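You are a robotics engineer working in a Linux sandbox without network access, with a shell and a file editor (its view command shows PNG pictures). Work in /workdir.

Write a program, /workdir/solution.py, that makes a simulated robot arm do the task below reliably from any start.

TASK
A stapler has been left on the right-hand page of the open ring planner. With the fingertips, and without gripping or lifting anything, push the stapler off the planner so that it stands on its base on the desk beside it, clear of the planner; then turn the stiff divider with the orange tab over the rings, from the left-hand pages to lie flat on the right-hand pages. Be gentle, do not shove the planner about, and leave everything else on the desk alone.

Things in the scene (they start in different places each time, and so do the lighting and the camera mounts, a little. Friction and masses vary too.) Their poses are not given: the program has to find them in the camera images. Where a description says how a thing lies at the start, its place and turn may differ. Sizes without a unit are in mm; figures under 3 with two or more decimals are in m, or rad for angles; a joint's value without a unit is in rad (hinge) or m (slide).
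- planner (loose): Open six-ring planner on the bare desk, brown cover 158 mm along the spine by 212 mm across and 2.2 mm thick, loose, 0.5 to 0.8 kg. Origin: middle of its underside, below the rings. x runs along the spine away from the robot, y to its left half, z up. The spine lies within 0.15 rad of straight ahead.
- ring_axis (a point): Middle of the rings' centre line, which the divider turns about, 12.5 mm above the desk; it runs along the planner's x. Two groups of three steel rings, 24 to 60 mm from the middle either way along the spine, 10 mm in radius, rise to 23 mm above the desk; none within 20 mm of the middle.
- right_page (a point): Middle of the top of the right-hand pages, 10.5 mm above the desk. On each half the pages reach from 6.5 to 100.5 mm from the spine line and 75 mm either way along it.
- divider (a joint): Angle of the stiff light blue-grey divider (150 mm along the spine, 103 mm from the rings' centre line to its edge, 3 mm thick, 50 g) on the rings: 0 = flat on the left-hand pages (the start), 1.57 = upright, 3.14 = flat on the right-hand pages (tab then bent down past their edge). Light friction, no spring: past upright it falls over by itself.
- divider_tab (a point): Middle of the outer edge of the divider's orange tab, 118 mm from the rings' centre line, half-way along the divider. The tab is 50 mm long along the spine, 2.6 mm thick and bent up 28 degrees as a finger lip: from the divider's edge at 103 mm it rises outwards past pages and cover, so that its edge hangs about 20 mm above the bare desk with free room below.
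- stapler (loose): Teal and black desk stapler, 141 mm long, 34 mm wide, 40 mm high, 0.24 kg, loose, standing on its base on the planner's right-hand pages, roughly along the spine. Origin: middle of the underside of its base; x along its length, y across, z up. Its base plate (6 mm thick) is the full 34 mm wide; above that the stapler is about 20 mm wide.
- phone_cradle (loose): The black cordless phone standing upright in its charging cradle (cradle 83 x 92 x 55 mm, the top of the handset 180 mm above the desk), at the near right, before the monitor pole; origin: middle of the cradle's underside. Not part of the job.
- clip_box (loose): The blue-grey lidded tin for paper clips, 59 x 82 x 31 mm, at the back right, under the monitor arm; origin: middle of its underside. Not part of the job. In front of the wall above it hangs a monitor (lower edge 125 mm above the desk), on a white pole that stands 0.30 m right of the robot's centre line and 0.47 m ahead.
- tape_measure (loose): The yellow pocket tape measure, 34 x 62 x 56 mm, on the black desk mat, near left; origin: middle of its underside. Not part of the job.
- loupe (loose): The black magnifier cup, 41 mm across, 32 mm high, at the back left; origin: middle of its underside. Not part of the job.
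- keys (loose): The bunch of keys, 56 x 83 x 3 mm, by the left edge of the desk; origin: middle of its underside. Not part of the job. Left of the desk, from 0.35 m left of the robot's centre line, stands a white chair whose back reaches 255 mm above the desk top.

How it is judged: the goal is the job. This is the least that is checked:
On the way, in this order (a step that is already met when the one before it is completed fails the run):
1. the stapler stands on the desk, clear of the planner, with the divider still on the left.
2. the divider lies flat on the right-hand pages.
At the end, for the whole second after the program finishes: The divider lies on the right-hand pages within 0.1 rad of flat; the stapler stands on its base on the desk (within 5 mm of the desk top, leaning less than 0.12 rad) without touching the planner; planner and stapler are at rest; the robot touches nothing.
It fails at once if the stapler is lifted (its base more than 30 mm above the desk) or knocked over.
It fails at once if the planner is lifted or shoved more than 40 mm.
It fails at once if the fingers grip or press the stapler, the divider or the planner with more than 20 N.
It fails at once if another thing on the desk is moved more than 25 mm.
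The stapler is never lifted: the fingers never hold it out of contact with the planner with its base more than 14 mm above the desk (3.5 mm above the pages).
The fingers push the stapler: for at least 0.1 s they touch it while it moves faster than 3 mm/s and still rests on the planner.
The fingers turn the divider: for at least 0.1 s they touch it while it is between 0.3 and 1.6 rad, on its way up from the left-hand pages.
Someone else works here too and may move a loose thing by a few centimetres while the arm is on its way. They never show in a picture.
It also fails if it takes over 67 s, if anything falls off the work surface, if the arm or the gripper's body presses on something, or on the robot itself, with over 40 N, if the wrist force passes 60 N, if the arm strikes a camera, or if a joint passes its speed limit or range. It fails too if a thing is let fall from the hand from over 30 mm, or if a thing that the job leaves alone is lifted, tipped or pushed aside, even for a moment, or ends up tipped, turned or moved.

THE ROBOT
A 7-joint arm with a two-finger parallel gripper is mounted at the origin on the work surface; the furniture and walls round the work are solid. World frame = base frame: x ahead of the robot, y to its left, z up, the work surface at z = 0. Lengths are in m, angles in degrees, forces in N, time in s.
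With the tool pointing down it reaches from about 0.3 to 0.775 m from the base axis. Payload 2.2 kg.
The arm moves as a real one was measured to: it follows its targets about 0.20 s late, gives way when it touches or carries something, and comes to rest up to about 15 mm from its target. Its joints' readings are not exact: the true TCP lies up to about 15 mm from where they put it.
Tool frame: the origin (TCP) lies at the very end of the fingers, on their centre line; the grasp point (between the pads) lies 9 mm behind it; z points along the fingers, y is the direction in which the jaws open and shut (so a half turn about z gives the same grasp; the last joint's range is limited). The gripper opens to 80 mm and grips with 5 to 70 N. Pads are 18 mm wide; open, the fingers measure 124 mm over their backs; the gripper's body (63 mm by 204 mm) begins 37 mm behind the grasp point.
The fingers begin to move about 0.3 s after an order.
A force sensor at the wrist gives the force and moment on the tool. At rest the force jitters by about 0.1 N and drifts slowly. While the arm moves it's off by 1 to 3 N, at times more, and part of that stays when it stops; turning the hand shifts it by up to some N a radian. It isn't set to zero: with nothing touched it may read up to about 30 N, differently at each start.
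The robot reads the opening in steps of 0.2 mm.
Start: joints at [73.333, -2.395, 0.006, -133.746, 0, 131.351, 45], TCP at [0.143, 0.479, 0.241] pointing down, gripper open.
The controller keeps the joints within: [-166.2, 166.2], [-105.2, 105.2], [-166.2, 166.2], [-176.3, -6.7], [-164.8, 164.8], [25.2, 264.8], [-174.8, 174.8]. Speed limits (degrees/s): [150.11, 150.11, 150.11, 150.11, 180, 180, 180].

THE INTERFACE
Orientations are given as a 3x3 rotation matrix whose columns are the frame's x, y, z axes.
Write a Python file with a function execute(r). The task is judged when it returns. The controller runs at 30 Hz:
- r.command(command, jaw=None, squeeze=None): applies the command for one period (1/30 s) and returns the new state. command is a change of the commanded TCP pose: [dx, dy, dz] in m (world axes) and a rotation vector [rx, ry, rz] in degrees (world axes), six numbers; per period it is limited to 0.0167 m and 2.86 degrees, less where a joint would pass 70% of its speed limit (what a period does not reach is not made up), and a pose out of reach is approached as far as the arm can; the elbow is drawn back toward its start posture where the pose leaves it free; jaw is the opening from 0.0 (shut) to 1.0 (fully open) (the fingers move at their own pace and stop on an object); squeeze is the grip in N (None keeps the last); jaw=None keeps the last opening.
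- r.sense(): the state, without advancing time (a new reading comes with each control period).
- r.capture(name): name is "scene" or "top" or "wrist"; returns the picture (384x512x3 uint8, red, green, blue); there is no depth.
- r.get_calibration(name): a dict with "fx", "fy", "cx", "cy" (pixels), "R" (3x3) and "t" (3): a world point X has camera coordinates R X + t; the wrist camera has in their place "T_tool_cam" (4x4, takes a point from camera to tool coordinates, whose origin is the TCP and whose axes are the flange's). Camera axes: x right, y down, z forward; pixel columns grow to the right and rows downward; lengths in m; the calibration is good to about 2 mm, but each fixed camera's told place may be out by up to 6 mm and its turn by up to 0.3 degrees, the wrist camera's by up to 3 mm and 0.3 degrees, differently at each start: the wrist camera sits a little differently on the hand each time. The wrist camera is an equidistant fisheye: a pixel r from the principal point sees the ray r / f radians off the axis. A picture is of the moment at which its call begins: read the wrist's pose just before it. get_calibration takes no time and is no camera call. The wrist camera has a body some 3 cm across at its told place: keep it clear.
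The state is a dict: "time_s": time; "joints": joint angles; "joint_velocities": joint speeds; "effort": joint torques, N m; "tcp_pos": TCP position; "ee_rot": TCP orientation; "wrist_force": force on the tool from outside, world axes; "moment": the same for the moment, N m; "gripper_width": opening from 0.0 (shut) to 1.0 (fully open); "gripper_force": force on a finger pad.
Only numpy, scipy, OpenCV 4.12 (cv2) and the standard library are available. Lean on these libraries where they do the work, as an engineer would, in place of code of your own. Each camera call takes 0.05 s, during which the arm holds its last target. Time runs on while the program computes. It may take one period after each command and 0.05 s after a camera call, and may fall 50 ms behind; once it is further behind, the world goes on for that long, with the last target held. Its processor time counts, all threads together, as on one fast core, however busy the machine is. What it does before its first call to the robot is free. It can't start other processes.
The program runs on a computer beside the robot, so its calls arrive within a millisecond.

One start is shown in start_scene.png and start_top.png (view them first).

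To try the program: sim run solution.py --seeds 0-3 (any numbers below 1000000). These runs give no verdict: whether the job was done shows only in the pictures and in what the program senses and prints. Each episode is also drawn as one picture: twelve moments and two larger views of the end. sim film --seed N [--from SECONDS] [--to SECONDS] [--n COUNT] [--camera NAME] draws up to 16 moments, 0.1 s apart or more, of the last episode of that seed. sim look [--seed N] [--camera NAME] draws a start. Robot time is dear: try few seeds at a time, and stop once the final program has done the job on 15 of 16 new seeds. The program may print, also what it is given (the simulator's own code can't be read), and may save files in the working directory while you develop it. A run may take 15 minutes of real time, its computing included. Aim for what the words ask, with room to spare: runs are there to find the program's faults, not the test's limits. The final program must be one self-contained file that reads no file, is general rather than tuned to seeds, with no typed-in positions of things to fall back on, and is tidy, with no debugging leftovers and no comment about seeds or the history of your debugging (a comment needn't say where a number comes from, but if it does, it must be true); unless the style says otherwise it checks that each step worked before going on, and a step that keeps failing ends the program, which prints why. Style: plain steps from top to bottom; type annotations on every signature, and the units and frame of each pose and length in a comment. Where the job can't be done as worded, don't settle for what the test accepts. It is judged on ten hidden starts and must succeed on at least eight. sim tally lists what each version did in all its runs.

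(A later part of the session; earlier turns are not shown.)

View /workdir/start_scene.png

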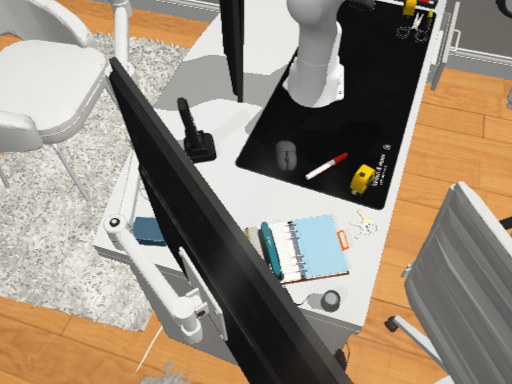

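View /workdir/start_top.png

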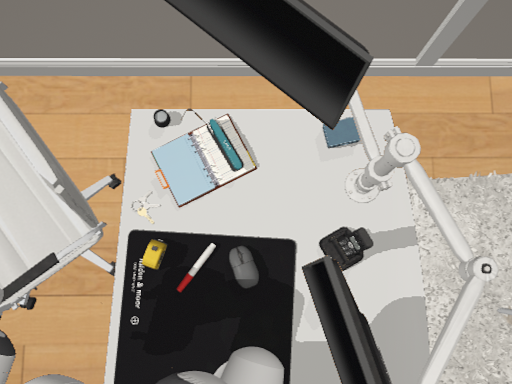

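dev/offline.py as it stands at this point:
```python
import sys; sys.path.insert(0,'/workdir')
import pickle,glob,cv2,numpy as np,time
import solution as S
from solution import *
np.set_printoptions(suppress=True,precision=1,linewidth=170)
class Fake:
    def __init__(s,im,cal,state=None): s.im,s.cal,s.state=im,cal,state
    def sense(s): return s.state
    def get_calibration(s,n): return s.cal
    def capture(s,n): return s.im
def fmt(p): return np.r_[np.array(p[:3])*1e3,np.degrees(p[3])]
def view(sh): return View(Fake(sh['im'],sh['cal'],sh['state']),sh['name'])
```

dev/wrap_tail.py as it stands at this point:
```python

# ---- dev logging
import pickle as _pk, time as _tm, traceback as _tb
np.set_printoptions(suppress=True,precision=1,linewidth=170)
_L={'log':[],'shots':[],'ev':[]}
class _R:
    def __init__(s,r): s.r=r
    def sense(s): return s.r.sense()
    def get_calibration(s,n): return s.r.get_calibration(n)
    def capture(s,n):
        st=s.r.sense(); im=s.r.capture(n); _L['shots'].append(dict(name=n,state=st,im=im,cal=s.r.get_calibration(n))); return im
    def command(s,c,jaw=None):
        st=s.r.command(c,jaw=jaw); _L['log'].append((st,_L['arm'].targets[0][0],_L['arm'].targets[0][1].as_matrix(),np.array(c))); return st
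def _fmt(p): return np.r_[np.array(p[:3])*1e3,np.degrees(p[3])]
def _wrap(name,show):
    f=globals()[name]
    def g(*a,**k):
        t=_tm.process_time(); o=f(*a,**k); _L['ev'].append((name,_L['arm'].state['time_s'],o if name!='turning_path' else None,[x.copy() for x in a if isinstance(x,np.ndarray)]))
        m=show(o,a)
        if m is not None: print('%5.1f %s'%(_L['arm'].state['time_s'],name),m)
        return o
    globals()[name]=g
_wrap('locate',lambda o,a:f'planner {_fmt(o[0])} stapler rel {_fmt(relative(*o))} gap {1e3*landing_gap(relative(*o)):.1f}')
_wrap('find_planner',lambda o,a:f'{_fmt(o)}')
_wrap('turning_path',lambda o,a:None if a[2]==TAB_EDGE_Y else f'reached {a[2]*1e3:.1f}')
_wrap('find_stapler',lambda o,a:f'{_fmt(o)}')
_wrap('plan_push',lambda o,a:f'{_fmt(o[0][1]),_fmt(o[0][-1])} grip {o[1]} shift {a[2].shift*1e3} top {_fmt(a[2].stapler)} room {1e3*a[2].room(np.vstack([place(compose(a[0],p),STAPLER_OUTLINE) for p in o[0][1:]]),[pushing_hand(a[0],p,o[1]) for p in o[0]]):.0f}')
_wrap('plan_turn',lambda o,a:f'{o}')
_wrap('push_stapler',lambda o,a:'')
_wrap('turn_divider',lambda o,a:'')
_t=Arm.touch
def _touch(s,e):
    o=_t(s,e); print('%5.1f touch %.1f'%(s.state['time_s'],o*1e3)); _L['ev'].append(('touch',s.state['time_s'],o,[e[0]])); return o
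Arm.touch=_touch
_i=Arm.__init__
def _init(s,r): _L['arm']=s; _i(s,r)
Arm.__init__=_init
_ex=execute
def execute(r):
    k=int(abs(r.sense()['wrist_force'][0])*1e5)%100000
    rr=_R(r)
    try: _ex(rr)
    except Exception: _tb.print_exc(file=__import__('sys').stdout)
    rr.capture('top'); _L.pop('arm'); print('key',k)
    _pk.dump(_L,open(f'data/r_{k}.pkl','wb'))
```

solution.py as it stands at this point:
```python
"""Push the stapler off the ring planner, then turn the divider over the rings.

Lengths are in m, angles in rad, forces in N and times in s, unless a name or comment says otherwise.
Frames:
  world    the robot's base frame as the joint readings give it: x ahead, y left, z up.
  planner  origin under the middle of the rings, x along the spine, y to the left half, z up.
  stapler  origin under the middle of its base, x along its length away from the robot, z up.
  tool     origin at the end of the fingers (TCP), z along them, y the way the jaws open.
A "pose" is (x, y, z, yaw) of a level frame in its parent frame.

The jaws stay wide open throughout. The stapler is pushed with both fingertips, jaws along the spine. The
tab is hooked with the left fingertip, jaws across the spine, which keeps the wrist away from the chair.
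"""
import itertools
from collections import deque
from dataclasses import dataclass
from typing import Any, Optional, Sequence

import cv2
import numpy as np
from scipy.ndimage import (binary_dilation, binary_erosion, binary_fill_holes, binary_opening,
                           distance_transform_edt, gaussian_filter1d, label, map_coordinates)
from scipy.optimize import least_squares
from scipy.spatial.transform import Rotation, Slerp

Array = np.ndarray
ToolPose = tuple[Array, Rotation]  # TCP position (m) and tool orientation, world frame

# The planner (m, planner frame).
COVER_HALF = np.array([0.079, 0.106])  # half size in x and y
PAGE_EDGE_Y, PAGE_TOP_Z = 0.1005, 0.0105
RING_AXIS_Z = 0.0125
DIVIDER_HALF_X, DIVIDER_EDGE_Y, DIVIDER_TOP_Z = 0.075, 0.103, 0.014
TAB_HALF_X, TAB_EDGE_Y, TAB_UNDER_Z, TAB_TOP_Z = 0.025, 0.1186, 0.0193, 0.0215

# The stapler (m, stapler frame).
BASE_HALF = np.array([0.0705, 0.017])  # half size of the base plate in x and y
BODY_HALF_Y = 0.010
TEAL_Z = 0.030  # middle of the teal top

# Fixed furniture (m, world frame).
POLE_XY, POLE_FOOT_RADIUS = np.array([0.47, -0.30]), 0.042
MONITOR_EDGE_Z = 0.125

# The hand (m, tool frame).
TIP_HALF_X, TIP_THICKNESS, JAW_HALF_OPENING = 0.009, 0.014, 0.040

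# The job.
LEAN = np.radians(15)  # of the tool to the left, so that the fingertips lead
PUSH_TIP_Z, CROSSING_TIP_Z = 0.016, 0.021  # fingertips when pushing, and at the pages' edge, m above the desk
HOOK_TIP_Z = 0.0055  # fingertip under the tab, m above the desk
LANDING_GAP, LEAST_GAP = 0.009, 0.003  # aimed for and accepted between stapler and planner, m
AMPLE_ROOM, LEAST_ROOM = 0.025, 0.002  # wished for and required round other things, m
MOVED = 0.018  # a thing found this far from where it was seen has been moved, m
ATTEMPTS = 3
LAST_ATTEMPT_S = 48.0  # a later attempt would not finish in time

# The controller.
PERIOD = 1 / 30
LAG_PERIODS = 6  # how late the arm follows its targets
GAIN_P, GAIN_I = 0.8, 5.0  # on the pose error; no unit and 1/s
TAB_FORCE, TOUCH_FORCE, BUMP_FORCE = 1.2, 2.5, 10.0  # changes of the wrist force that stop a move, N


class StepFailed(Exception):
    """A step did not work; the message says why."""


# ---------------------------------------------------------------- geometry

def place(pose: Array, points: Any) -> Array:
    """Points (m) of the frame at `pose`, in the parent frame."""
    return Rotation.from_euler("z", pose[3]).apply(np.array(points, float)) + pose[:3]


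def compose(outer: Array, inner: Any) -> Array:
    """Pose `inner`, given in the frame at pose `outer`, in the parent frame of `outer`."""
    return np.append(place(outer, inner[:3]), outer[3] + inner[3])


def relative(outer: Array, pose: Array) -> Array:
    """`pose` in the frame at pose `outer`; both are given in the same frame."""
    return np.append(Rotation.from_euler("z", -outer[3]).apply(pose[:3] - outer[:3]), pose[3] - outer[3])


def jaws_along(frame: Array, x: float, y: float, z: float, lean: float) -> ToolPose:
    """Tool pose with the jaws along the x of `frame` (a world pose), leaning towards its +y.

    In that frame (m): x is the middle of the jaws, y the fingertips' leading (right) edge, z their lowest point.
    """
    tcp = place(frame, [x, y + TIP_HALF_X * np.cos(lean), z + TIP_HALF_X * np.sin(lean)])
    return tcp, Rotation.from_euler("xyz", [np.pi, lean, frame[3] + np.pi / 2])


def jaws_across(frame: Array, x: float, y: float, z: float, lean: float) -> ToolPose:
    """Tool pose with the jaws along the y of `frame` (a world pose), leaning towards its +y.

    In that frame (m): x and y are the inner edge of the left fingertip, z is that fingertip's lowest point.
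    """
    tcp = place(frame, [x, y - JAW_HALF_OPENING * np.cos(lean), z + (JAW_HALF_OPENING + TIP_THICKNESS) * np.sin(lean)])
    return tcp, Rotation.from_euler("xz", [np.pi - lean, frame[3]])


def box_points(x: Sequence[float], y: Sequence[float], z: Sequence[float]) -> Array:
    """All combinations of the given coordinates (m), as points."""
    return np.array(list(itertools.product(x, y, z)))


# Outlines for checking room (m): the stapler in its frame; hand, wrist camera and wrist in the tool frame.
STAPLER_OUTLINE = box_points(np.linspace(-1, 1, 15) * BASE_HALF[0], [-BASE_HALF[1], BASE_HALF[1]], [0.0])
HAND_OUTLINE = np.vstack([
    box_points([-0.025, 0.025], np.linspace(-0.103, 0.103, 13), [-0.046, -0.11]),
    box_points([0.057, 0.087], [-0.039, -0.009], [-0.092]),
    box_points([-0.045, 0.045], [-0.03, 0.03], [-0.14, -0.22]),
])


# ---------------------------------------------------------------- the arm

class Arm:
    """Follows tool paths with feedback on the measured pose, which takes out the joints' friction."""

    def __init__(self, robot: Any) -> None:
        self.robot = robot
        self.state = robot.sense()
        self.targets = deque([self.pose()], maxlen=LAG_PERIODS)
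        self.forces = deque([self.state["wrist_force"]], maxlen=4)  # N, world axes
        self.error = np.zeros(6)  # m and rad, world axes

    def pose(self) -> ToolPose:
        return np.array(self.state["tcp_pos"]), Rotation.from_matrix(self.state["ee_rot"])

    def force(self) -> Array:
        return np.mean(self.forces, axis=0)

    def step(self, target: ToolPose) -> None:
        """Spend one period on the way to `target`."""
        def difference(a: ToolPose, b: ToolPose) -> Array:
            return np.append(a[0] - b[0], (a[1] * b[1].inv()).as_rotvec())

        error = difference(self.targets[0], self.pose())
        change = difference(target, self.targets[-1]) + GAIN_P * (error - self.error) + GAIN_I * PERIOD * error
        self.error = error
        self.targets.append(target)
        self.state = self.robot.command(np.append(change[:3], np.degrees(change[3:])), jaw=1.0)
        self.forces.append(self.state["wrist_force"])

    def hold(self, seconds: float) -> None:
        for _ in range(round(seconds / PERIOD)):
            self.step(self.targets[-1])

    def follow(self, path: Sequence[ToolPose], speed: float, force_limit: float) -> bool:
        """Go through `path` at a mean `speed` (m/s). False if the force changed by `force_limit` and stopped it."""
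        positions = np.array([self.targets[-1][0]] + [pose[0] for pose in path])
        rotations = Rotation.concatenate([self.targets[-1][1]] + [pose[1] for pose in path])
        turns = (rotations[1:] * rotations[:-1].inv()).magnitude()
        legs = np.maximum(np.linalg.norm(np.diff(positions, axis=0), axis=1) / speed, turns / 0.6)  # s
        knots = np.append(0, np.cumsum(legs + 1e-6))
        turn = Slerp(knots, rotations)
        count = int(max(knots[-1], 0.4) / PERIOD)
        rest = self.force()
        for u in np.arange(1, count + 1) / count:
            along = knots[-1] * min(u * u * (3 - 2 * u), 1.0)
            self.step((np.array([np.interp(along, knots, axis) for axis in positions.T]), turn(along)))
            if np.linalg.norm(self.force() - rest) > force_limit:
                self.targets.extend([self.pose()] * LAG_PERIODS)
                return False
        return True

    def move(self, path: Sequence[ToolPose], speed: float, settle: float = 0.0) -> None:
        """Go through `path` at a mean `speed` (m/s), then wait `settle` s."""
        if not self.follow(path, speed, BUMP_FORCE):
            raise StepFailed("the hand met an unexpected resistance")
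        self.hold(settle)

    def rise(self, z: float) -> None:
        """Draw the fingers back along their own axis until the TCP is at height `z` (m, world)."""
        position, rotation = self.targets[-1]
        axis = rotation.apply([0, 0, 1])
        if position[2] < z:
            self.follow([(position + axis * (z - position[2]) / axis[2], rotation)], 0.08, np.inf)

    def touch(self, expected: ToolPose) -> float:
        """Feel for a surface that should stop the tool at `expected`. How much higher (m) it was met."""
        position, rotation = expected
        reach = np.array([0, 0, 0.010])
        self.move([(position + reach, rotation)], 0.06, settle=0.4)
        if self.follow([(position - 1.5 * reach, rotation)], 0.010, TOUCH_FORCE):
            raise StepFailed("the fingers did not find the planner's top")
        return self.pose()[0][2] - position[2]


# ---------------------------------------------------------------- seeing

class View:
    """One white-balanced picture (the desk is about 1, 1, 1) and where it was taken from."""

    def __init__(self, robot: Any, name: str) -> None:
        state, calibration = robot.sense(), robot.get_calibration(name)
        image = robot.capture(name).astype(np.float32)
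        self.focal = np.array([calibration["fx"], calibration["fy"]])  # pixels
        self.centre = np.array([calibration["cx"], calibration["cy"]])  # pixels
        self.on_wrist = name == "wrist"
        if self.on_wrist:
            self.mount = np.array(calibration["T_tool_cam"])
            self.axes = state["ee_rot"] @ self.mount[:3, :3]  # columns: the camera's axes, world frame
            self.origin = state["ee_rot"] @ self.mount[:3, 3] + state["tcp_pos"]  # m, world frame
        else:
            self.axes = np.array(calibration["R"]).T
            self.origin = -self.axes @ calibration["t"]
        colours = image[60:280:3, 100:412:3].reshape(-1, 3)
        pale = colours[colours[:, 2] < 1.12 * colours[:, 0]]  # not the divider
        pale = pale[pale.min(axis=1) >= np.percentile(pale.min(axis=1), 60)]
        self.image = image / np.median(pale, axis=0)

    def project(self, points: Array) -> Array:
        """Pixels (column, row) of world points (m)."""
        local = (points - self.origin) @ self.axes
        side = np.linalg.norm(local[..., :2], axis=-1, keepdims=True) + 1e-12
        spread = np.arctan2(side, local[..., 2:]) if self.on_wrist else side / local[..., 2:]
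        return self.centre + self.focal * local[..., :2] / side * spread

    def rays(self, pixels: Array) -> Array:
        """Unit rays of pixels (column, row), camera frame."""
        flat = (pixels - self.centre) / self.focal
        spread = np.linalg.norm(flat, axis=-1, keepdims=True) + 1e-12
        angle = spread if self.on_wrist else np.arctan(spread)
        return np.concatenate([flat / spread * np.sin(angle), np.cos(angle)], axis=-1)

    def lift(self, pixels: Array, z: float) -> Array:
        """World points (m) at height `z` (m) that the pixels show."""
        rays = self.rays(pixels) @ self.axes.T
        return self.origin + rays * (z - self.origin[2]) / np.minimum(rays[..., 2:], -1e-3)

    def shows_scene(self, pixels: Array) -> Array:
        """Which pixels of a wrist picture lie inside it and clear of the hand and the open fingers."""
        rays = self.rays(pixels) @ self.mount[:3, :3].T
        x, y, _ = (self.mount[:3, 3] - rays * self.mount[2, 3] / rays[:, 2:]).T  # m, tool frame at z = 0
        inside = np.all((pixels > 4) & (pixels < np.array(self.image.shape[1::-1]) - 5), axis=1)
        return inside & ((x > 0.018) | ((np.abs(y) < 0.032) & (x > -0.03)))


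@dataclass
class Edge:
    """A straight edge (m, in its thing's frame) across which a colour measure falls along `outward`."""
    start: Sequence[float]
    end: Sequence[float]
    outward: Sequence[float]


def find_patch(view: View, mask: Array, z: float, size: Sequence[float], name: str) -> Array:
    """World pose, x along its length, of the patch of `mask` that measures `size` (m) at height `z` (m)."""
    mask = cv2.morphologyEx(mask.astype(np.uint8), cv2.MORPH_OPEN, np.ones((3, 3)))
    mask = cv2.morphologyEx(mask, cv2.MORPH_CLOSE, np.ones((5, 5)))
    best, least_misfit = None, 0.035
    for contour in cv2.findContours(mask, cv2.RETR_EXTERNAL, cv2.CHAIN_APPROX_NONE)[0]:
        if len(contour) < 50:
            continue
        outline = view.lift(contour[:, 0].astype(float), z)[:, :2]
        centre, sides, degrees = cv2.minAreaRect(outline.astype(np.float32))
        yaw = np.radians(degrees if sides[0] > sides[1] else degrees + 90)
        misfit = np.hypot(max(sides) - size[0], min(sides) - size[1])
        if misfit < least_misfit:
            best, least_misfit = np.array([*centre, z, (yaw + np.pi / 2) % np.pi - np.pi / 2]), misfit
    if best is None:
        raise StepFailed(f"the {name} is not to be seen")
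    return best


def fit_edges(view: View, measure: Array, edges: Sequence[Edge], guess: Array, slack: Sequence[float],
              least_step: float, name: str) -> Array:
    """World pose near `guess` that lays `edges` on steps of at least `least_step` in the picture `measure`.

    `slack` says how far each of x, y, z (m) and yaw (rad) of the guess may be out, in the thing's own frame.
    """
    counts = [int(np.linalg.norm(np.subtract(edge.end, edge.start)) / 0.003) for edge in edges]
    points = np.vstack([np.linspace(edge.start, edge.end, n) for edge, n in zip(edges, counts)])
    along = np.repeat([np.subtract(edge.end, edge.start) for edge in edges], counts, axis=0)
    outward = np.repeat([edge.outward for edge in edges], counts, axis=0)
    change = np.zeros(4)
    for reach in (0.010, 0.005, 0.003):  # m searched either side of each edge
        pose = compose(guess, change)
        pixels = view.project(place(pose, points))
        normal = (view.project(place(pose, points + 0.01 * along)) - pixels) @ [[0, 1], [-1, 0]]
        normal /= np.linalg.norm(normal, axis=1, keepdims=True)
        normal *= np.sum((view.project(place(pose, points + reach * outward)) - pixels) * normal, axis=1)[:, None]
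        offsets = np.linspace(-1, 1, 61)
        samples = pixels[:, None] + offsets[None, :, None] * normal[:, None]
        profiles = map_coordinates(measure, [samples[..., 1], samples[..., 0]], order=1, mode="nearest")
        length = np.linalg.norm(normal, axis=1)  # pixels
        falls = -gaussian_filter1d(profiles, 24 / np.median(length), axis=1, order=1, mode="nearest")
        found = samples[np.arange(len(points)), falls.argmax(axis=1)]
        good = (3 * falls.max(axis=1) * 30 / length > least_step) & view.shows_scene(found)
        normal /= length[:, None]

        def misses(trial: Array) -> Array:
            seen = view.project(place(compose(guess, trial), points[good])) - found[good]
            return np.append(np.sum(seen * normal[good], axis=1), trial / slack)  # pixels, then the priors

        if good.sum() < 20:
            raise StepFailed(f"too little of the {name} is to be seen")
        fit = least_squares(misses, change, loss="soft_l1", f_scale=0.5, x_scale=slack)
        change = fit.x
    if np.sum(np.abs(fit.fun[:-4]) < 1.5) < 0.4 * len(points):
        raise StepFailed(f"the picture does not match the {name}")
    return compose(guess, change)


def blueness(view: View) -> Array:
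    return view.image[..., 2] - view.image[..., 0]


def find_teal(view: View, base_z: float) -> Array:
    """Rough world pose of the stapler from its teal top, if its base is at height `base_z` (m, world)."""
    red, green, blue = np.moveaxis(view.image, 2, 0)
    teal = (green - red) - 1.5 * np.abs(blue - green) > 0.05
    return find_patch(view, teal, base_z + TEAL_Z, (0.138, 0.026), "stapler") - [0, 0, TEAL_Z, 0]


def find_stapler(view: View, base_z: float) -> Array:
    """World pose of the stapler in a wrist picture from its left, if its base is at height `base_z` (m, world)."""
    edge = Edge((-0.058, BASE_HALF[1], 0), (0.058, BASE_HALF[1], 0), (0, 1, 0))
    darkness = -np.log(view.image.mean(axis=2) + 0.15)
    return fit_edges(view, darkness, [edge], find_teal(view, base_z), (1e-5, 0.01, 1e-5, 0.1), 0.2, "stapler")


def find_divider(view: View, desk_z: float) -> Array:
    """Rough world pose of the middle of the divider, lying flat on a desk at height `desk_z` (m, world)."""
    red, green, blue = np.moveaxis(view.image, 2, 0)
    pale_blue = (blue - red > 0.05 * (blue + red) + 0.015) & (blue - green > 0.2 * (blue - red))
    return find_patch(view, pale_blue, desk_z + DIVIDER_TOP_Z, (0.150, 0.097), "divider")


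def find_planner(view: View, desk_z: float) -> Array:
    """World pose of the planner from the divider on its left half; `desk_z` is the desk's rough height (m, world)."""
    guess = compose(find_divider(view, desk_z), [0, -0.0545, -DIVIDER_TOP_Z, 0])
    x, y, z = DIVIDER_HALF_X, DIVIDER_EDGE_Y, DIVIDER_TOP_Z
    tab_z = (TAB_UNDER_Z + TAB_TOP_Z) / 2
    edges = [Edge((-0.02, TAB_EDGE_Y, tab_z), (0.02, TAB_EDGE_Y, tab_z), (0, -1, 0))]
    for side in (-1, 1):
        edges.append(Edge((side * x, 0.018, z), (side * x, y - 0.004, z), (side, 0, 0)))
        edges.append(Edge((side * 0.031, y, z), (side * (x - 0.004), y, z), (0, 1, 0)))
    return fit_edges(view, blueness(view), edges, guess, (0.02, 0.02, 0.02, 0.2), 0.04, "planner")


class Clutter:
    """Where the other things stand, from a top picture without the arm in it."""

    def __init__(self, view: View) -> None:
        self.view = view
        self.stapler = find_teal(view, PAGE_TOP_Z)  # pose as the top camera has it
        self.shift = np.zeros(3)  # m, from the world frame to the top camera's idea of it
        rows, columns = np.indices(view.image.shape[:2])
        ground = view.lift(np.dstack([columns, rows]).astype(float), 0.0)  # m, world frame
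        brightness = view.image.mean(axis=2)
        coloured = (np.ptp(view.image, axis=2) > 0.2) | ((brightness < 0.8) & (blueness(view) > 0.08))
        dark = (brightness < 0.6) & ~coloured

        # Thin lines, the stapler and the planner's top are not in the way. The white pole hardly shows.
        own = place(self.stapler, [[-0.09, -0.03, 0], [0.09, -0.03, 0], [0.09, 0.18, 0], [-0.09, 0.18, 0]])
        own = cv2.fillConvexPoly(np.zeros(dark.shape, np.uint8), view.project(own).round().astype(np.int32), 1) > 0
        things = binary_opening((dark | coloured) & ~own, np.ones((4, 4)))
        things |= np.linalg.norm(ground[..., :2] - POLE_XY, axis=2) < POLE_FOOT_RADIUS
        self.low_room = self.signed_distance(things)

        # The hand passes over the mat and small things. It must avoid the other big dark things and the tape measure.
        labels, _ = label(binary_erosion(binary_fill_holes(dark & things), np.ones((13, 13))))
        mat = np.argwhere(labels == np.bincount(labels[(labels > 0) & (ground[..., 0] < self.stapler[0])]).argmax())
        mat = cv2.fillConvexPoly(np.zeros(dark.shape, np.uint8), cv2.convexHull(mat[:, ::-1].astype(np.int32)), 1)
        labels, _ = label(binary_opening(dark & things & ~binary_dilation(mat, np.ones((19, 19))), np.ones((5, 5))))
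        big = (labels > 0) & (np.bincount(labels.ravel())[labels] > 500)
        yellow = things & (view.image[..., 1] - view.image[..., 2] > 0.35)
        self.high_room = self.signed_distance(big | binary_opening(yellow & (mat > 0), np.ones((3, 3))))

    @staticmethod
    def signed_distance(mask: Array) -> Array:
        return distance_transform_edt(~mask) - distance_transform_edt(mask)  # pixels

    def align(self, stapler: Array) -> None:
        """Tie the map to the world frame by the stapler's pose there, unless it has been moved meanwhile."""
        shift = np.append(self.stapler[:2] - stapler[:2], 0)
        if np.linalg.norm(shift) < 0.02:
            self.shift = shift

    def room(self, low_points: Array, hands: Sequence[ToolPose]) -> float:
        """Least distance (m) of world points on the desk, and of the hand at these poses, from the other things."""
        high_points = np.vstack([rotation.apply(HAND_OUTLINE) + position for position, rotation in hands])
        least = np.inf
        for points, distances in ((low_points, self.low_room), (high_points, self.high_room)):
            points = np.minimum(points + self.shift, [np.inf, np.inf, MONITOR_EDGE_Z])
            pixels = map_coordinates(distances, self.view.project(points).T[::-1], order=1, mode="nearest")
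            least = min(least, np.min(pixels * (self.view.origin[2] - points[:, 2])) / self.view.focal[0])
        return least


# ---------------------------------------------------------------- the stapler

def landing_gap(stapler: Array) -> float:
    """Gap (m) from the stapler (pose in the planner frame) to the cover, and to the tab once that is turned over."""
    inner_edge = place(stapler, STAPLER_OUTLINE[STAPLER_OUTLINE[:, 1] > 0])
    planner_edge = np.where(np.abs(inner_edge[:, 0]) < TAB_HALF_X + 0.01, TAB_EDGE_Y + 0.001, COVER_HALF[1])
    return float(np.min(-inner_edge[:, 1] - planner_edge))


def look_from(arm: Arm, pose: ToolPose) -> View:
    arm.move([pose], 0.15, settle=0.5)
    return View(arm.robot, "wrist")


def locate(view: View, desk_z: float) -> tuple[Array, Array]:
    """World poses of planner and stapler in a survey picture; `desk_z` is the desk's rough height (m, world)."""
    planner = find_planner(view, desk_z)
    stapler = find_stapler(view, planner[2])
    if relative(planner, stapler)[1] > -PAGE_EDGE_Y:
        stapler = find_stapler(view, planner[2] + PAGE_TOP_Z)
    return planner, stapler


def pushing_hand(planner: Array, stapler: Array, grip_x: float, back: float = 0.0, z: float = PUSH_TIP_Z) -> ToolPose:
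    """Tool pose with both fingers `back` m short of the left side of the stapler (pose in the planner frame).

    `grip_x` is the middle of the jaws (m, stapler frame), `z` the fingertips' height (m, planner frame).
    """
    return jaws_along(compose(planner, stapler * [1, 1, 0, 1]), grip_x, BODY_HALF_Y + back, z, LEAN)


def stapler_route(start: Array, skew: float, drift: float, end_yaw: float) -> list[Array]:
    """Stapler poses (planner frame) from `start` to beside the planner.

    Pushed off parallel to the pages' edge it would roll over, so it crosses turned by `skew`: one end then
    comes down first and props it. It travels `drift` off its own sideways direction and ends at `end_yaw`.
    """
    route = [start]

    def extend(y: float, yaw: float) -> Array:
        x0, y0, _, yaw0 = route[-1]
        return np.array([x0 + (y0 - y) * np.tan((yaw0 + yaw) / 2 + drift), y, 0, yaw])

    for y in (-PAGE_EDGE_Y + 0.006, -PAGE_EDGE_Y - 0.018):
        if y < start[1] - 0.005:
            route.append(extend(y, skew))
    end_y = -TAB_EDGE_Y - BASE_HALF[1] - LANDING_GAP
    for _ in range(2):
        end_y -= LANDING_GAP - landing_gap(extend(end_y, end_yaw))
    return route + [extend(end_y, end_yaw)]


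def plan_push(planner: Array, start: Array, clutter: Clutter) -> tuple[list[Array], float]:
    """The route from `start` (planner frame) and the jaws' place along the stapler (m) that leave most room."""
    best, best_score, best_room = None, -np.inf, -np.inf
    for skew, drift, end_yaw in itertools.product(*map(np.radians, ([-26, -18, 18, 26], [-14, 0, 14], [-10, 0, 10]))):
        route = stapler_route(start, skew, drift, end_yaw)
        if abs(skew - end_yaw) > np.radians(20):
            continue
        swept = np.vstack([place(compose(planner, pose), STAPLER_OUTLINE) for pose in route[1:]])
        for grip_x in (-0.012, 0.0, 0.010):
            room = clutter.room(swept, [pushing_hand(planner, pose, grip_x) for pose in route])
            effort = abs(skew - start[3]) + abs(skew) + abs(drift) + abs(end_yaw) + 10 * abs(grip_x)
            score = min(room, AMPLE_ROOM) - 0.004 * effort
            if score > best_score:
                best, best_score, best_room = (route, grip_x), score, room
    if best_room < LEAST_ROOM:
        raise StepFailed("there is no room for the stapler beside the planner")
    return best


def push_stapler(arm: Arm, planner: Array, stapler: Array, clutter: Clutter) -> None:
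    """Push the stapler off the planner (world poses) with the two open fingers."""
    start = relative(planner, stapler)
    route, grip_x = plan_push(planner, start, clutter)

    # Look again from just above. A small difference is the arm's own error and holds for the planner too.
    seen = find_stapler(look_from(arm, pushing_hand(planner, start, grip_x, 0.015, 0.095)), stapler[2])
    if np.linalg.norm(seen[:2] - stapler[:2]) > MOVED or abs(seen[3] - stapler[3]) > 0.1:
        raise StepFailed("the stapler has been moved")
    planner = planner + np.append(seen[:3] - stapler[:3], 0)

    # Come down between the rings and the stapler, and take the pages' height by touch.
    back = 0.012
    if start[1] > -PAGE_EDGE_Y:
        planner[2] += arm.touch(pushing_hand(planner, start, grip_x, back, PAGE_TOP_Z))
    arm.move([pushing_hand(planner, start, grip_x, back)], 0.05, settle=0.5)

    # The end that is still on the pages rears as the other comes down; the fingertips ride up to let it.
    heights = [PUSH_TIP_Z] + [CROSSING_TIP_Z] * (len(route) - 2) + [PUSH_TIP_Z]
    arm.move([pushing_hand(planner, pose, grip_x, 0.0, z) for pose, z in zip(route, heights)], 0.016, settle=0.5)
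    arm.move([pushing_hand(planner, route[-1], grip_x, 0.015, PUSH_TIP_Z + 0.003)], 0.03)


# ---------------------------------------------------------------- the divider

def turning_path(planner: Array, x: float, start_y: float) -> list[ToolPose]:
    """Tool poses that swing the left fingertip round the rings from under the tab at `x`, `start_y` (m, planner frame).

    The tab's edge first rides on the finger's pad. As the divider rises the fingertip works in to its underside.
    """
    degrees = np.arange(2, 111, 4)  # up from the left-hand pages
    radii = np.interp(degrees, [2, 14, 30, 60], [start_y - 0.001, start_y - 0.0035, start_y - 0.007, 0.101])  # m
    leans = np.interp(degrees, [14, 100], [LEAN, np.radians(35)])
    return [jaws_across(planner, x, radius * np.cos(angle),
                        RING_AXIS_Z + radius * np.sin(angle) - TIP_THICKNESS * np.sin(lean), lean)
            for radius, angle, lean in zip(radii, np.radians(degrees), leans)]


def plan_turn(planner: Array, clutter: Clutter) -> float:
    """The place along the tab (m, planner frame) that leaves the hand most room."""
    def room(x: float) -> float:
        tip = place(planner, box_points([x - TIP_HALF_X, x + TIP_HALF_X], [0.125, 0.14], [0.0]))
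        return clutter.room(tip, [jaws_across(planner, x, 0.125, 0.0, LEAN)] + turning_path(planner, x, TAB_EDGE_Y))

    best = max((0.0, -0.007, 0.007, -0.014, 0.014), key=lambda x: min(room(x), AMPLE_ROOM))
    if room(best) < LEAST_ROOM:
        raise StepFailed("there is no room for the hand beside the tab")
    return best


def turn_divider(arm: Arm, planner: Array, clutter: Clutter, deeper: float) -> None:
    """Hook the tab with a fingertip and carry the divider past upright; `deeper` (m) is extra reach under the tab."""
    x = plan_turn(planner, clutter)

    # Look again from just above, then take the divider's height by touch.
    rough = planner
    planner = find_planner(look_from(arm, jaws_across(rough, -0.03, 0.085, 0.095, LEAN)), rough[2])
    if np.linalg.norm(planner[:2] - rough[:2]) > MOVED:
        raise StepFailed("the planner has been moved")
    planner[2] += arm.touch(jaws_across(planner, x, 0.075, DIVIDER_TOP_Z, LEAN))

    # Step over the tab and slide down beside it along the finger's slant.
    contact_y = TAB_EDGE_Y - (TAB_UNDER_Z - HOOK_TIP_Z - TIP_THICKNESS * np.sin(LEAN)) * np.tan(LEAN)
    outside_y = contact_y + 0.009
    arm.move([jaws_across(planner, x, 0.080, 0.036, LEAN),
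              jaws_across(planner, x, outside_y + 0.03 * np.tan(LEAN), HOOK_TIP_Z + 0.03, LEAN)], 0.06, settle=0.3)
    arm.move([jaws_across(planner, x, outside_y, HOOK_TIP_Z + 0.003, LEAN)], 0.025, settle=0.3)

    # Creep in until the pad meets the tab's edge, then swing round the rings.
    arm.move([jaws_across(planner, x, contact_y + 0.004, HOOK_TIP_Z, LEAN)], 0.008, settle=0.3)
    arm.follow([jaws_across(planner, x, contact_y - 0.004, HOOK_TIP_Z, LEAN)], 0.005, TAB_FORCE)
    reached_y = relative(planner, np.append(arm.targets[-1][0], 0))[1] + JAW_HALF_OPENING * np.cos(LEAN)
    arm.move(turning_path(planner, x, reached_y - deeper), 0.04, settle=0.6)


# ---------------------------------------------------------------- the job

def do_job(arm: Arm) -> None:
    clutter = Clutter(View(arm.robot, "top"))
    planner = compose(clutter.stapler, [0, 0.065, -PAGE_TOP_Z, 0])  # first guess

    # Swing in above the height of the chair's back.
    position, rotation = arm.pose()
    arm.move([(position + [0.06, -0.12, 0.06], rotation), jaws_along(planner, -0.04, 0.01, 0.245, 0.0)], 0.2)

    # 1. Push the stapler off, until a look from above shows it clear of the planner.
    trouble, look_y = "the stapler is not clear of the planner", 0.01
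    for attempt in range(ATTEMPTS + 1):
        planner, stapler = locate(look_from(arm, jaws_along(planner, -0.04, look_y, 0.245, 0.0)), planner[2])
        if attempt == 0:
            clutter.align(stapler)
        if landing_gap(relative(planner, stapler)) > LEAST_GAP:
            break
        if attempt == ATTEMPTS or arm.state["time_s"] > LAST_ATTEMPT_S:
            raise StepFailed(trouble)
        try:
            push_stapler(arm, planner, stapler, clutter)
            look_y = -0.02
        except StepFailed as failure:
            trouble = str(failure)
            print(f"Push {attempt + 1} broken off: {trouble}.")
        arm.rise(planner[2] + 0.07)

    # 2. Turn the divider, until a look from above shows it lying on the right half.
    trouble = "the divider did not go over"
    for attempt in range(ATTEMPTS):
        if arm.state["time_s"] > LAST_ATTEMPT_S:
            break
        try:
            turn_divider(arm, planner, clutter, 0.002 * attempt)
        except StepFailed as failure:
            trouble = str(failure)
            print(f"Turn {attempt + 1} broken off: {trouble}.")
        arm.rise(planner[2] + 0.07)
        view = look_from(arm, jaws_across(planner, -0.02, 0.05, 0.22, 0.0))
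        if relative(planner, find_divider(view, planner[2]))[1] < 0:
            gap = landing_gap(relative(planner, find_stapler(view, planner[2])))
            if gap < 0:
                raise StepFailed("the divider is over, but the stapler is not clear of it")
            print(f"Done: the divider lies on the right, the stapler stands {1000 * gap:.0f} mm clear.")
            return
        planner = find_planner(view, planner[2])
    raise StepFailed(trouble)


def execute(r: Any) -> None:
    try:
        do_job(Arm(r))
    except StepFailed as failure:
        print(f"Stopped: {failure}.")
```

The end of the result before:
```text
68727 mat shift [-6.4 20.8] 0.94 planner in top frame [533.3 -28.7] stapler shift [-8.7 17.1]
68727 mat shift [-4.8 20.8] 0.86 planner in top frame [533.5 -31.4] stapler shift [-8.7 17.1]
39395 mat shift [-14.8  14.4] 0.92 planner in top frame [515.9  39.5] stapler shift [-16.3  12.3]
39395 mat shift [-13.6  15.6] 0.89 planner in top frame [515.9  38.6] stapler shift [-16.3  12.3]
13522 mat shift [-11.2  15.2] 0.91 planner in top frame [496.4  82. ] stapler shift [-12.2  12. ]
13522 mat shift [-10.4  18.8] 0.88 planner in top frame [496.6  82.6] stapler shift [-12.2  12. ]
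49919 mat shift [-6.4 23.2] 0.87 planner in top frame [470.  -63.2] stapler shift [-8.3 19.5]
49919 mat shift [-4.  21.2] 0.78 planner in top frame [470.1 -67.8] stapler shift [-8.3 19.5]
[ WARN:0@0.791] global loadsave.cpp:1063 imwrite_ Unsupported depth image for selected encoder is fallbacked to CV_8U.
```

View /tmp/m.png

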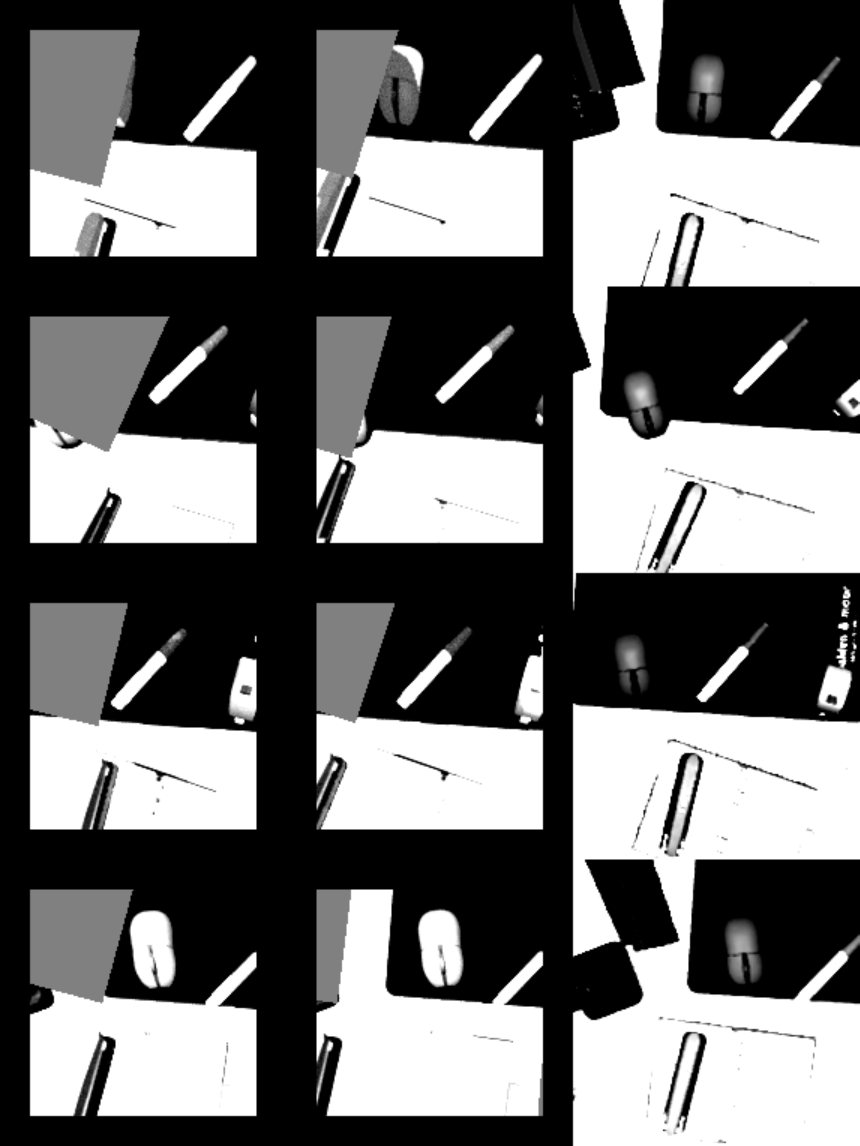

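```bash
cd /workdir; python3 - <<'E'
s=open('solution.py').read()
def rep(a,b):
    global s
    assert s.count(a)==1,(a,s.count(a))
    s=s.replace(a,b)
def between(a,b,new):
    global s
    i=s.index(a);j=s.index(b,i) if b else len(s);s=s[:i]+new+s[j:]
rep("from typing import Any, Optional, Sequence","from typing import Any, Iterable, Sequence")
rep("BODY_HALF_Y = 0.010\n","BODY_HALF_Y = 0.010\nSIDE_SLANT = np.radians(3.8)  # of the side as two fingers meet it: the hinge, at the far end, is the wider part\n")
rep("PUSH_TIP_Z, CROSSING_TIP_Z = 0.016, 0.021  # fingertips when pushing, and at the pages' edge, m above the desk","PUSH_TIP_Z, CROSSING_TIP_Z = 0.0165, 0.021  # fingertips on the pages, and from their edge on, m above the desk")
between("LANDING_GAP, LEAST_GAP","MOVED =",'''LANDING_GAP, TIGHT_GAP, LEAST_GAP = 0.010, 0.006, 0.002  # stapler to planner: aimed for, if cramped, accepted, m
AMPLE_ROOM, TIGHT_ROOM = 0.025, 0.006  # round other things: more is not sought, less is cramped, m
''')
between("def find_patch(","def fit_edges(",'''def find_patch(view: View, masks: Iterable[Array], z: float, size: Sequence[float], name: str) -> Array:
    """World pose, x along its length, of the patch that best measures `size` (m) at height `z` (m).

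    The masks go from strict to lenient; the search ends with the first that holds a good match.
    """
    best, least_misfit = None, 0.035
    for mask in masks:
        mask = cv2.morphologyEx(mask.astype(np.uint8), cv2.MORPH_OPEN, np.ones((3, 3)))
        mask = cv2.morphologyEx(mask, cv2.MORPH_CLOSE, np.ones((5, 5)))
        for contour in cv2.findContours(mask, cv2.RETR_EXTERNAL, cv2.CHAIN_APPROX_NONE)[0]:
            if len(contour) < 50:
                continue
            outline = view.lift(contour[:, 0].astype(float), z)[:, :2].astype(np.float32)
            centre, sides, degrees = cv2.minAreaRect(outline)
            yaw = np.radians(degrees if sides[0] > sides[1] else degrees + 90)
            thickness = cv2.contourArea(outline) / max(sides)
            misfit = np.linalg.norm([max(sides) - size[0], min(sides) - size[1], (min(sides) - thickness) / 2])
            if misfit < least_misfit:
                best, least_misfit = np.array([*centre, z, (yaw + np.pi / 2) % np.pi - np.pi / 2]), misfit
        if least_misfit < 0.009:
            break
    if best is None:
        raise StepFailed(f"the {name} is not to be seen")
    return best


''')
rep('''    teal = (green - red) - 1.5 * np.abs(blue - green) > 0.05
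    return find_patch(view, teal, base_z''','''    teal = (green - red) - 1.5 * np.abs(blue - green)
    masks = (teal > level for level in (0.05, 0.03, 0.08))
    return find_patch(view, masks, base_z''')
rep("The masks go from strict to lenient; the search ends with the first that holds a good match.","The masks are tried in turn, up to the first that holds a good match.")
rep('''    red, green, blue = np.moveaxis(view.image, 2, 0)
    pale_blue = (blue - red > 0.05 * (blue + red) + 0.015) & (blue - green > 0.2 * (blue - red))
    return find_patch(view, pale_blue, desk_z''','''    red, green, blue = np.moveaxis(cv2.blur(view.image, (3, 3)), 2, 0)
    cyan = (green + blue - 2 * red) / (green + blue + 2 * red + 0.2)
    masks = (cyan > level for level in np.arange(0.10, 0.01, -0.01))
    return find_patch(view, masks, desk_z''')
between("    def align(","    def room(",'''    def align(self, view: View, planner: Array, stapler: Array) -> None:
        """Tie the map to the world frame with a wrist picture that shows planner and stapler at these world poses.

        The two pictures' plans of the desk are matched. The stapler settles it unless it has been moved meanwhile.
        """
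        cell, half, reach = 0.002, 75, 18  # m, then cells

        def plan(source: View, cells: int, z: float) -> tuple[Array, Array]:
            xy = planner[:2] - [0.13, 0] + cell * (np.indices((2 * cells + 1,) * 2).transpose(1, 2, 0) - cells)
            pixels = source.project(np.dstack([xy, np.full(xy.shape[:2], z)])).astype(np.float32)
            return cv2.remap(source.image.mean(axis=2), pixels, None, cv2.INTER_LINEAR), pixels

        from_top, _ = plan(self.view, half + reach, 0.0)
        from_wrist, pixels = plan(view, half, planner[2])
        seen = view.shows_scene(pixels.reshape(-1, 2)).reshape(from_wrist.shape).astype(np.float32)
        match = cv2.matchTemplate(from_top.clip(0.4, 0.6), from_wrist.clip(0.15, 0.3), cv2.TM_CCOEFF_NORMED, mask=seen)
        shifts = cell * (np.indices(match.shape).reshape(2, -1).T - reach)
        by_stapler = np.linalg.norm(shifts - (self.stapler[:2] - stapler[:2]), axis=1) < cell
        self.shift[:2] = shifts[np.argmax(np.nan_to_num(match.ravel()) + 0.05 * by_stapler)]

''')
rep("    return jaws_along(compose(planner, stapler * [1, 1, 0, 1]), grip_x, BODY_HALF_Y + back, z, LEAN)","    side = compose(planner, [stapler[0], stapler[1], 0, stapler[3] + SIDE_SLANT])\n    return jaws_along(side, grip_x, BODY_HALF_Y + back, z, LEAN)")
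rep("drift: float, end_yaw: float) -> list[Array]:","drift: float, end_yaw: float, gap: float) -> list[Array]:")
rep("from `start` to beside the planner.","from `start` to a place `gap` m clear of the planner.")
rep("    end_y = -TAB_EDGE_Y - BASE_HALF[1] - LANDING_GAP\n","    end_y = -TAB_EDGE_Y - BASE_HALF[1]\n")
rep("end_y -= LANDING_GAP - landing_gap","end_y -= gap - landing_gap")
between("def plan_push(","def push_stapler(",'''def plan_push(planner: Array, start: Array, clutter: Clutter) -> tuple[list[Array], float]:
    """The route from `start` (planner frame) and the jaws' place along the stapler (m) that leave most room."""
    skews, drifts, end_yaws = np.radians([-24, -17, 17, 24]), np.radians([-14, 0, 14]), np.radians([-10, -5, 0, 5, 10])
    for gap, least_room in ((LANDING_GAP, TIGHT_ROOM), (TIGHT_GAP, 0.0)):
        options = []
        for skew, drift, end_yaw in itertools.product(skews, drifts, end_yaws):
            route = stapler_route(start, skew, drift, end_yaw, gap)
            turns = np.abs(np.diff([pose[3] for pose in route]))
            if turns[-1] > np.radians(20):
                continue
            swept = np.vstack([place(compose(planner, pose), STAPLER_OUTLINE) for pose in route[1:]])
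            for grip_x in (-0.010, 0.0, 0.010):
                room = clutter.room(swept, [pushing_hand(planner, pose, grip_x) for pose in route])
                effort = turns.sum() + abs(drift) + 2 * abs(end_yaw) + 10 * abs(grip_x)
                if room >= least_room:
                    options.append((min(room, AMPLE_ROOM) - 0.004 * effort, route, grip_x))
        if options:
            return max(options, key=lambda option: option[0])[1:]
    raise StepFailed("there is no room for the stapler beside the planner")


''')
rep("heights = [PUSH_TIP_Z] + [CROSSING_TIP_Z] * (len(route) - 2) + [PUSH_TIP_Z]","heights = [PUSH_TIP_Z] + [CROSSING_TIP_Z if len(route) > 2 else PUSH_TIP_Z] * (len(route) - 1)")
rep("0.015, PUSH_TIP_Z + 0.003)], 0.03)","0.015, heights[-1])], 0.03, settle=0.2)")
rep("As the divider rises the fingertip works in to its underside.","As the divider rises the fingertip works in to the tab's middle.")
rep("[2, 14, 30, 60], [start_y - 0.001, start_y - 0.0035, start_y - 0.007, 0.101])","[2, 14, 30, 50], [start_y - 0.001, start_y - 0.003, start_y - 0.0055, 0.109])")
rep("if room(best) < LEAST_ROOM:","if room(best) < 0:")
rep('''    rough = planner
    planner = find_planner(look_from(arm, jaws_across(rough, -0.03, 0.085, 0.095, LEAN)), rough[2])
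    if np.linalg.norm(planner[:2] - rough[:2]) > MOVED:
        raise StepFailed("the planner has been moved")
''','''    seen = find_planner(look_from(arm, jaws_across(planner, -0.03, 0.085, 0.105, LEAN)), planner[2])
    if np.linalg.norm(seen[:2] - planner[:2]) > MOVED:
        raise StepFailed("the planner has been moved")
    planner = seen
''')
between("def do_job(",None,'''def clear_planner(arm: Arm, planner: Array, clutter: Clutter) -> Array:
    """Push the stapler until a look from above shows it clear of the planner (rough world pose in, exact one out)."""
    trouble, look_y, aligned = "", 0.01, False
    for attempt in range(ATTEMPTS + 1):
        try:
            view = look_from(arm, jaws_along(planner, -0.04, look_y, 0.245 + 0.01 * attempt, 0.0))
            planner, stapler = locate(view, planner[2])
            if not aligned:
                clutter.align(view, planner, stapler)
                aligned = True
            if landing_gap(relative(planner, stapler)) > LEAST_GAP:
                return planner
            trouble = trouble or "the stapler is not clear of the planner"
            if attempt == ATTEMPTS or arm.state["time_s"] > LAST_ATTEMPT_S:
                break
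            look_y = -0.02
            push_stapler(arm, planner, stapler, clutter)
        except StepFailed as failure:
            trouble = str(failure)
            print(f"Push {attempt + 1} broken off: {trouble}.")
        arm.rise(planner[2] + 0.07)
    raise StepFailed(trouble)


def turn_page(arm: Arm, planner: Array, clutter: Clutter) -> float:
    """Turn the divider until a look from above shows it on the right half. The stapler's gap (m) in that look."""
    trouble, on_left = "the divider did not go over", True
    for attempt in range(ATTEMPTS):
        try:
            if on_left and arm.state["time_s"] < LAST_ATTEMPT_S:
                turn_divider(arm, planner, clutter, 0.0015 * attempt)
        except StepFailed as failure:
            trouble = str(failure)
            print(f"Turn {attempt + 1} broken off: {trouble}.")
        arm.rise(planner[2] + 0.07)
        try:
            on_left = False
            view = look_from(arm, jaws_across(planner, -0.02, 0.05, 0.22 + 0.02 * attempt, 0.0))
            divider = find_divider(view, planner[2])
            if relative(planner, divider)[1] < 0:
                planner = compose(divider, [0, DIVIDER_MIDDLE_Y, -DIVIDER_TOP_Z, 0])
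                return landing_gap(relative(planner, find_stapler(view, planner[2])))
            planner, on_left = find_planner(view, planner[2]), True
        except StepFailed as failure:
            trouble = str(failure)
            print(f"Check {attempt + 1} broken off: {trouble}.")
    raise StepFailed(trouble)


def execute(r: Any) -> None:
    try:
        # Map the desk while the arm is out of the way, then swing in above the height of the chair's back.
        arm = Arm(r)
        clutter = Clutter(View(r, "top"))
        planner = compose(clutter.stapler, [0, DIVIDER_MIDDLE_Y, -PAGE_TOP_Z, 0])  # the stapler is on the right half
        position, rotation = arm.pose()
        arm.move([(position + [0.06, -0.12, 0.06], rotation), jaws_along(planner, -0.04, 0.02, 0.245, 0.0)], 0.2)

        planner = clear_planner(arm, planner, clutter)
        gap = turn_page(arm, planner, clutter)
        if gap < 0:
            raise StepFailed("the divider is over, but the stapler does not look clear of it")
        print(f"Done: the divider lies on the right, the stapler stands {1000 * gap:.0f} mm clear.")
    except StepFailed as failure:
        print(f"Stopped: {failure}.")
''')
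rep("[0, -0.0545, -DIVIDER_TOP_Z, 0]","[0, -DIVIDER_MIDDLE_Y, -DIVIDER_TOP_Z, 0]")
rep("DIVIDER_HALF_X, DIVIDER_EDGE_Y, DIVIDER_TOP_Z = 0.075, 0.103, 0.014","DIVIDER_HALF_X, DIVIDER_MIDDLE_Y, DIVIDER_EDGE_Y, DIVIDER_TOP_Z = 0.075, 0.0545, 0.103, 0.014")
open('solution.py','w').write(s)
s=open('dev/wrap_tail.py').read()
rep("    rr.capture('top');","""    a=_L['arm']; _L['end']=a.state['time_s']
    try: a.move([(np.array([0.40,0.12,0.33]),a.targets[-1][1]),(np.array([0.18,0.42,0.33]),Rotation.from_euler('xz',[np.pi,1.0]))],0.25)
    except StepFailed: pass
    rr.capture('top');""")
open('dev/wrap_tail.py','w').write(s)
E
cat > dev/t3.py <<'E'
import sys;sys.path.insert(0,'dev')
from offline import *
for f in sorted(glob.glob('data/r_*.pkl')):
    L=pickle.load(open(f,'rb'));V=[view(s) for s in L['shots']];print(f)
    c=Clutter(V[0]);pl,st=locate(V[1],0);c.align(V[1],pl,st);a=c.shift.copy();c.align(V[1],pl,st+[0.02,0.02,0,0]);print(' shift',a*1e3,c.shift*1e3,(c.stapler-st)[:2]*1e3)
    for i,v in enumerate(V):
        if v.on_wrist:
            o=[]
            for fn in (lambda:compose(find_divider(v,pl[2]),[0,-DIVIDER_MIDDLE_Y,-DIVIDER_TOP_Z,0]),lambda:find_planner(v,pl[2]),lambda:find_teal(v,pl[2]),lambda:find_stapler(v,pl[2])):
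                try:o.append(str(fmt(fn())))
                except StepFailed as e:o.append(str(e)[:26])
            print('  ',i,*o)
E
python3 dev/t3.py
```

```text
data/r_13522.pkl
 shift [-12.  12.   0.] [-12.  16.   0.] [-12.2  12. ]
   1 [507.7  67.5   8.9 -18.9] [507.6  66.8   8.9 -18.7] [486.3   3.7   8.9 -15.8] [486.2   3.4   8.9 -14.3]
   2 [500.5  58.6   8.9 -18.1] [501.2  58.3   4.7 -18.1] [481.9   6.    8.9 -15.2] [482.5   8.    8.9 -14. ]
   3 [506.5  64.6   8.9 -19. ] [507.   63.8   6.7 -18.7] [476.  -78.    8.9 -24.2] [475.5 -79.3   8.9 -22.7]
   4 [508.5  71.6   8.9 -18.4] [507.5  71.5   4.5 -18.1] [477.1 -71.1   8.9 -24.6] [476.9 -71.6   8.9 -23.1]
   5 [471.9 -36.5   8.9 -19.1] [470.8 -37.1   4.9 -19. ] [474.7 -75.4   8.9 -23.6] [474.2 -76.4   8.9 -22.3]
data/r_39395.pkl
 shift [-16.  14.   0.] [-14.  14.   0.] [-16.3  12.3]
   1 [530.8  25.5   5.  -16.5] [530.7  25.1   5.  -16. ] [506.  -43.9   5.  -26.4] [506.1 -43.7   5.  -25.1]
   2 [524.3  16.7   5.  -16.4] the picture does not match [501.4 -42.4   5.  -26.3] [502.4 -40.3   5.  -24.8]
   3 [530.1  24.2   5.  -15.4] [529.5  23.    4.2 -16.1] [ 462.9 -107.3    5.   -20.7] [ 462.6 -108.1    5.   -19.5]
   4 [529.9  27.6   5.  -16.3] [529.6  27.1   2.8 -15.4] [ 462.5 -105.9    5.   -21.8] [ 462.4 -106.1    5.   -20. ]
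   5 [528.9  21.2   5.  -16.3] [528.9  21.4   1.4 -16. ] [ 460.7 -108.5    5.   -19.9] [ 460.3 -109.5    5.   -19.2]
data/r_49919.pkl
 shift [-8. 20.  0.] [-6. 22.  0.] [-8.3 19.5]
   1 [475.6 -85.4   6.1  -7.8] [476.4 -86.4   6.1  -7.4] [ 470.7 -153.8    6.1  -16.6] [ 470.5 -154.2    6.1  -15.3]
   2 [472.8 -92.1   6.1  -7.5] [472.6 -92.3   2.3  -7.1] [ 465.3 -150.4    6.1  -15.8] [ 466.  -148.     6.1  -14.6]
   3 [474.  -88.4   6.1  -7.6] [474.1 -89.    5.1  -7.4] [ 469.6 -230.4    6.1  -13.4] [ 469.4 -231.3    6.1  -12.8]
   4 [474.  -88.7   6.1  -7.1] [474.  -88.9   4.8  -7.3] [ 469.2 -230.6    6.1  -14.6] [ 469.1 -231.     6.1  -12.7]
   5 [473.9 -88.4   6.1  -7.3] [474.  -88.9   4.8  -7.3] [ 469.5 -230.4    6.1  -13.7] [ 469.3 -231.1    6.1  -12.7]
data/r_68727.pkl
 shift [-8. 18.  0.] [-6. 20.  0.] [-8.7 17.1]
   1 [539.9 -49.    7.5 -17.4] [539.7 -49.5   7.5 -17.3] [ 525.5 -115.5    7.5  -16. ] [ 525.4 -115.9    7.5  -14.4]
   2 [538.1 -74.    7.5  -9.8] [531.2 -71.7   5.4 -16.2] [ 523.8 -112.5    7.5  -15.4] [ 524.4 -110.3    7.5  -13.8]
   3 [538.  -51.7   7.5 -17.5] [538.3 -52.2   5.5 -17.3] [ 461.5 -175.5    7.5  -21.9] [ 460.9 -177.2    7.5  -20.8]
   4 [542.2 -44.3   7.5 -18.3] [542.6 -43.6   7.1 -17.8] the stapler is not to be s the stapler is not to be s
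   5 [ 504.1 -158.6    7.5  -17.7] [ 503.7 -158.2    8.1  -17.6] [ 461.2 -175.1    7.5  -21.7] [ 460.7 -176.5    7.5  -20.8]
```

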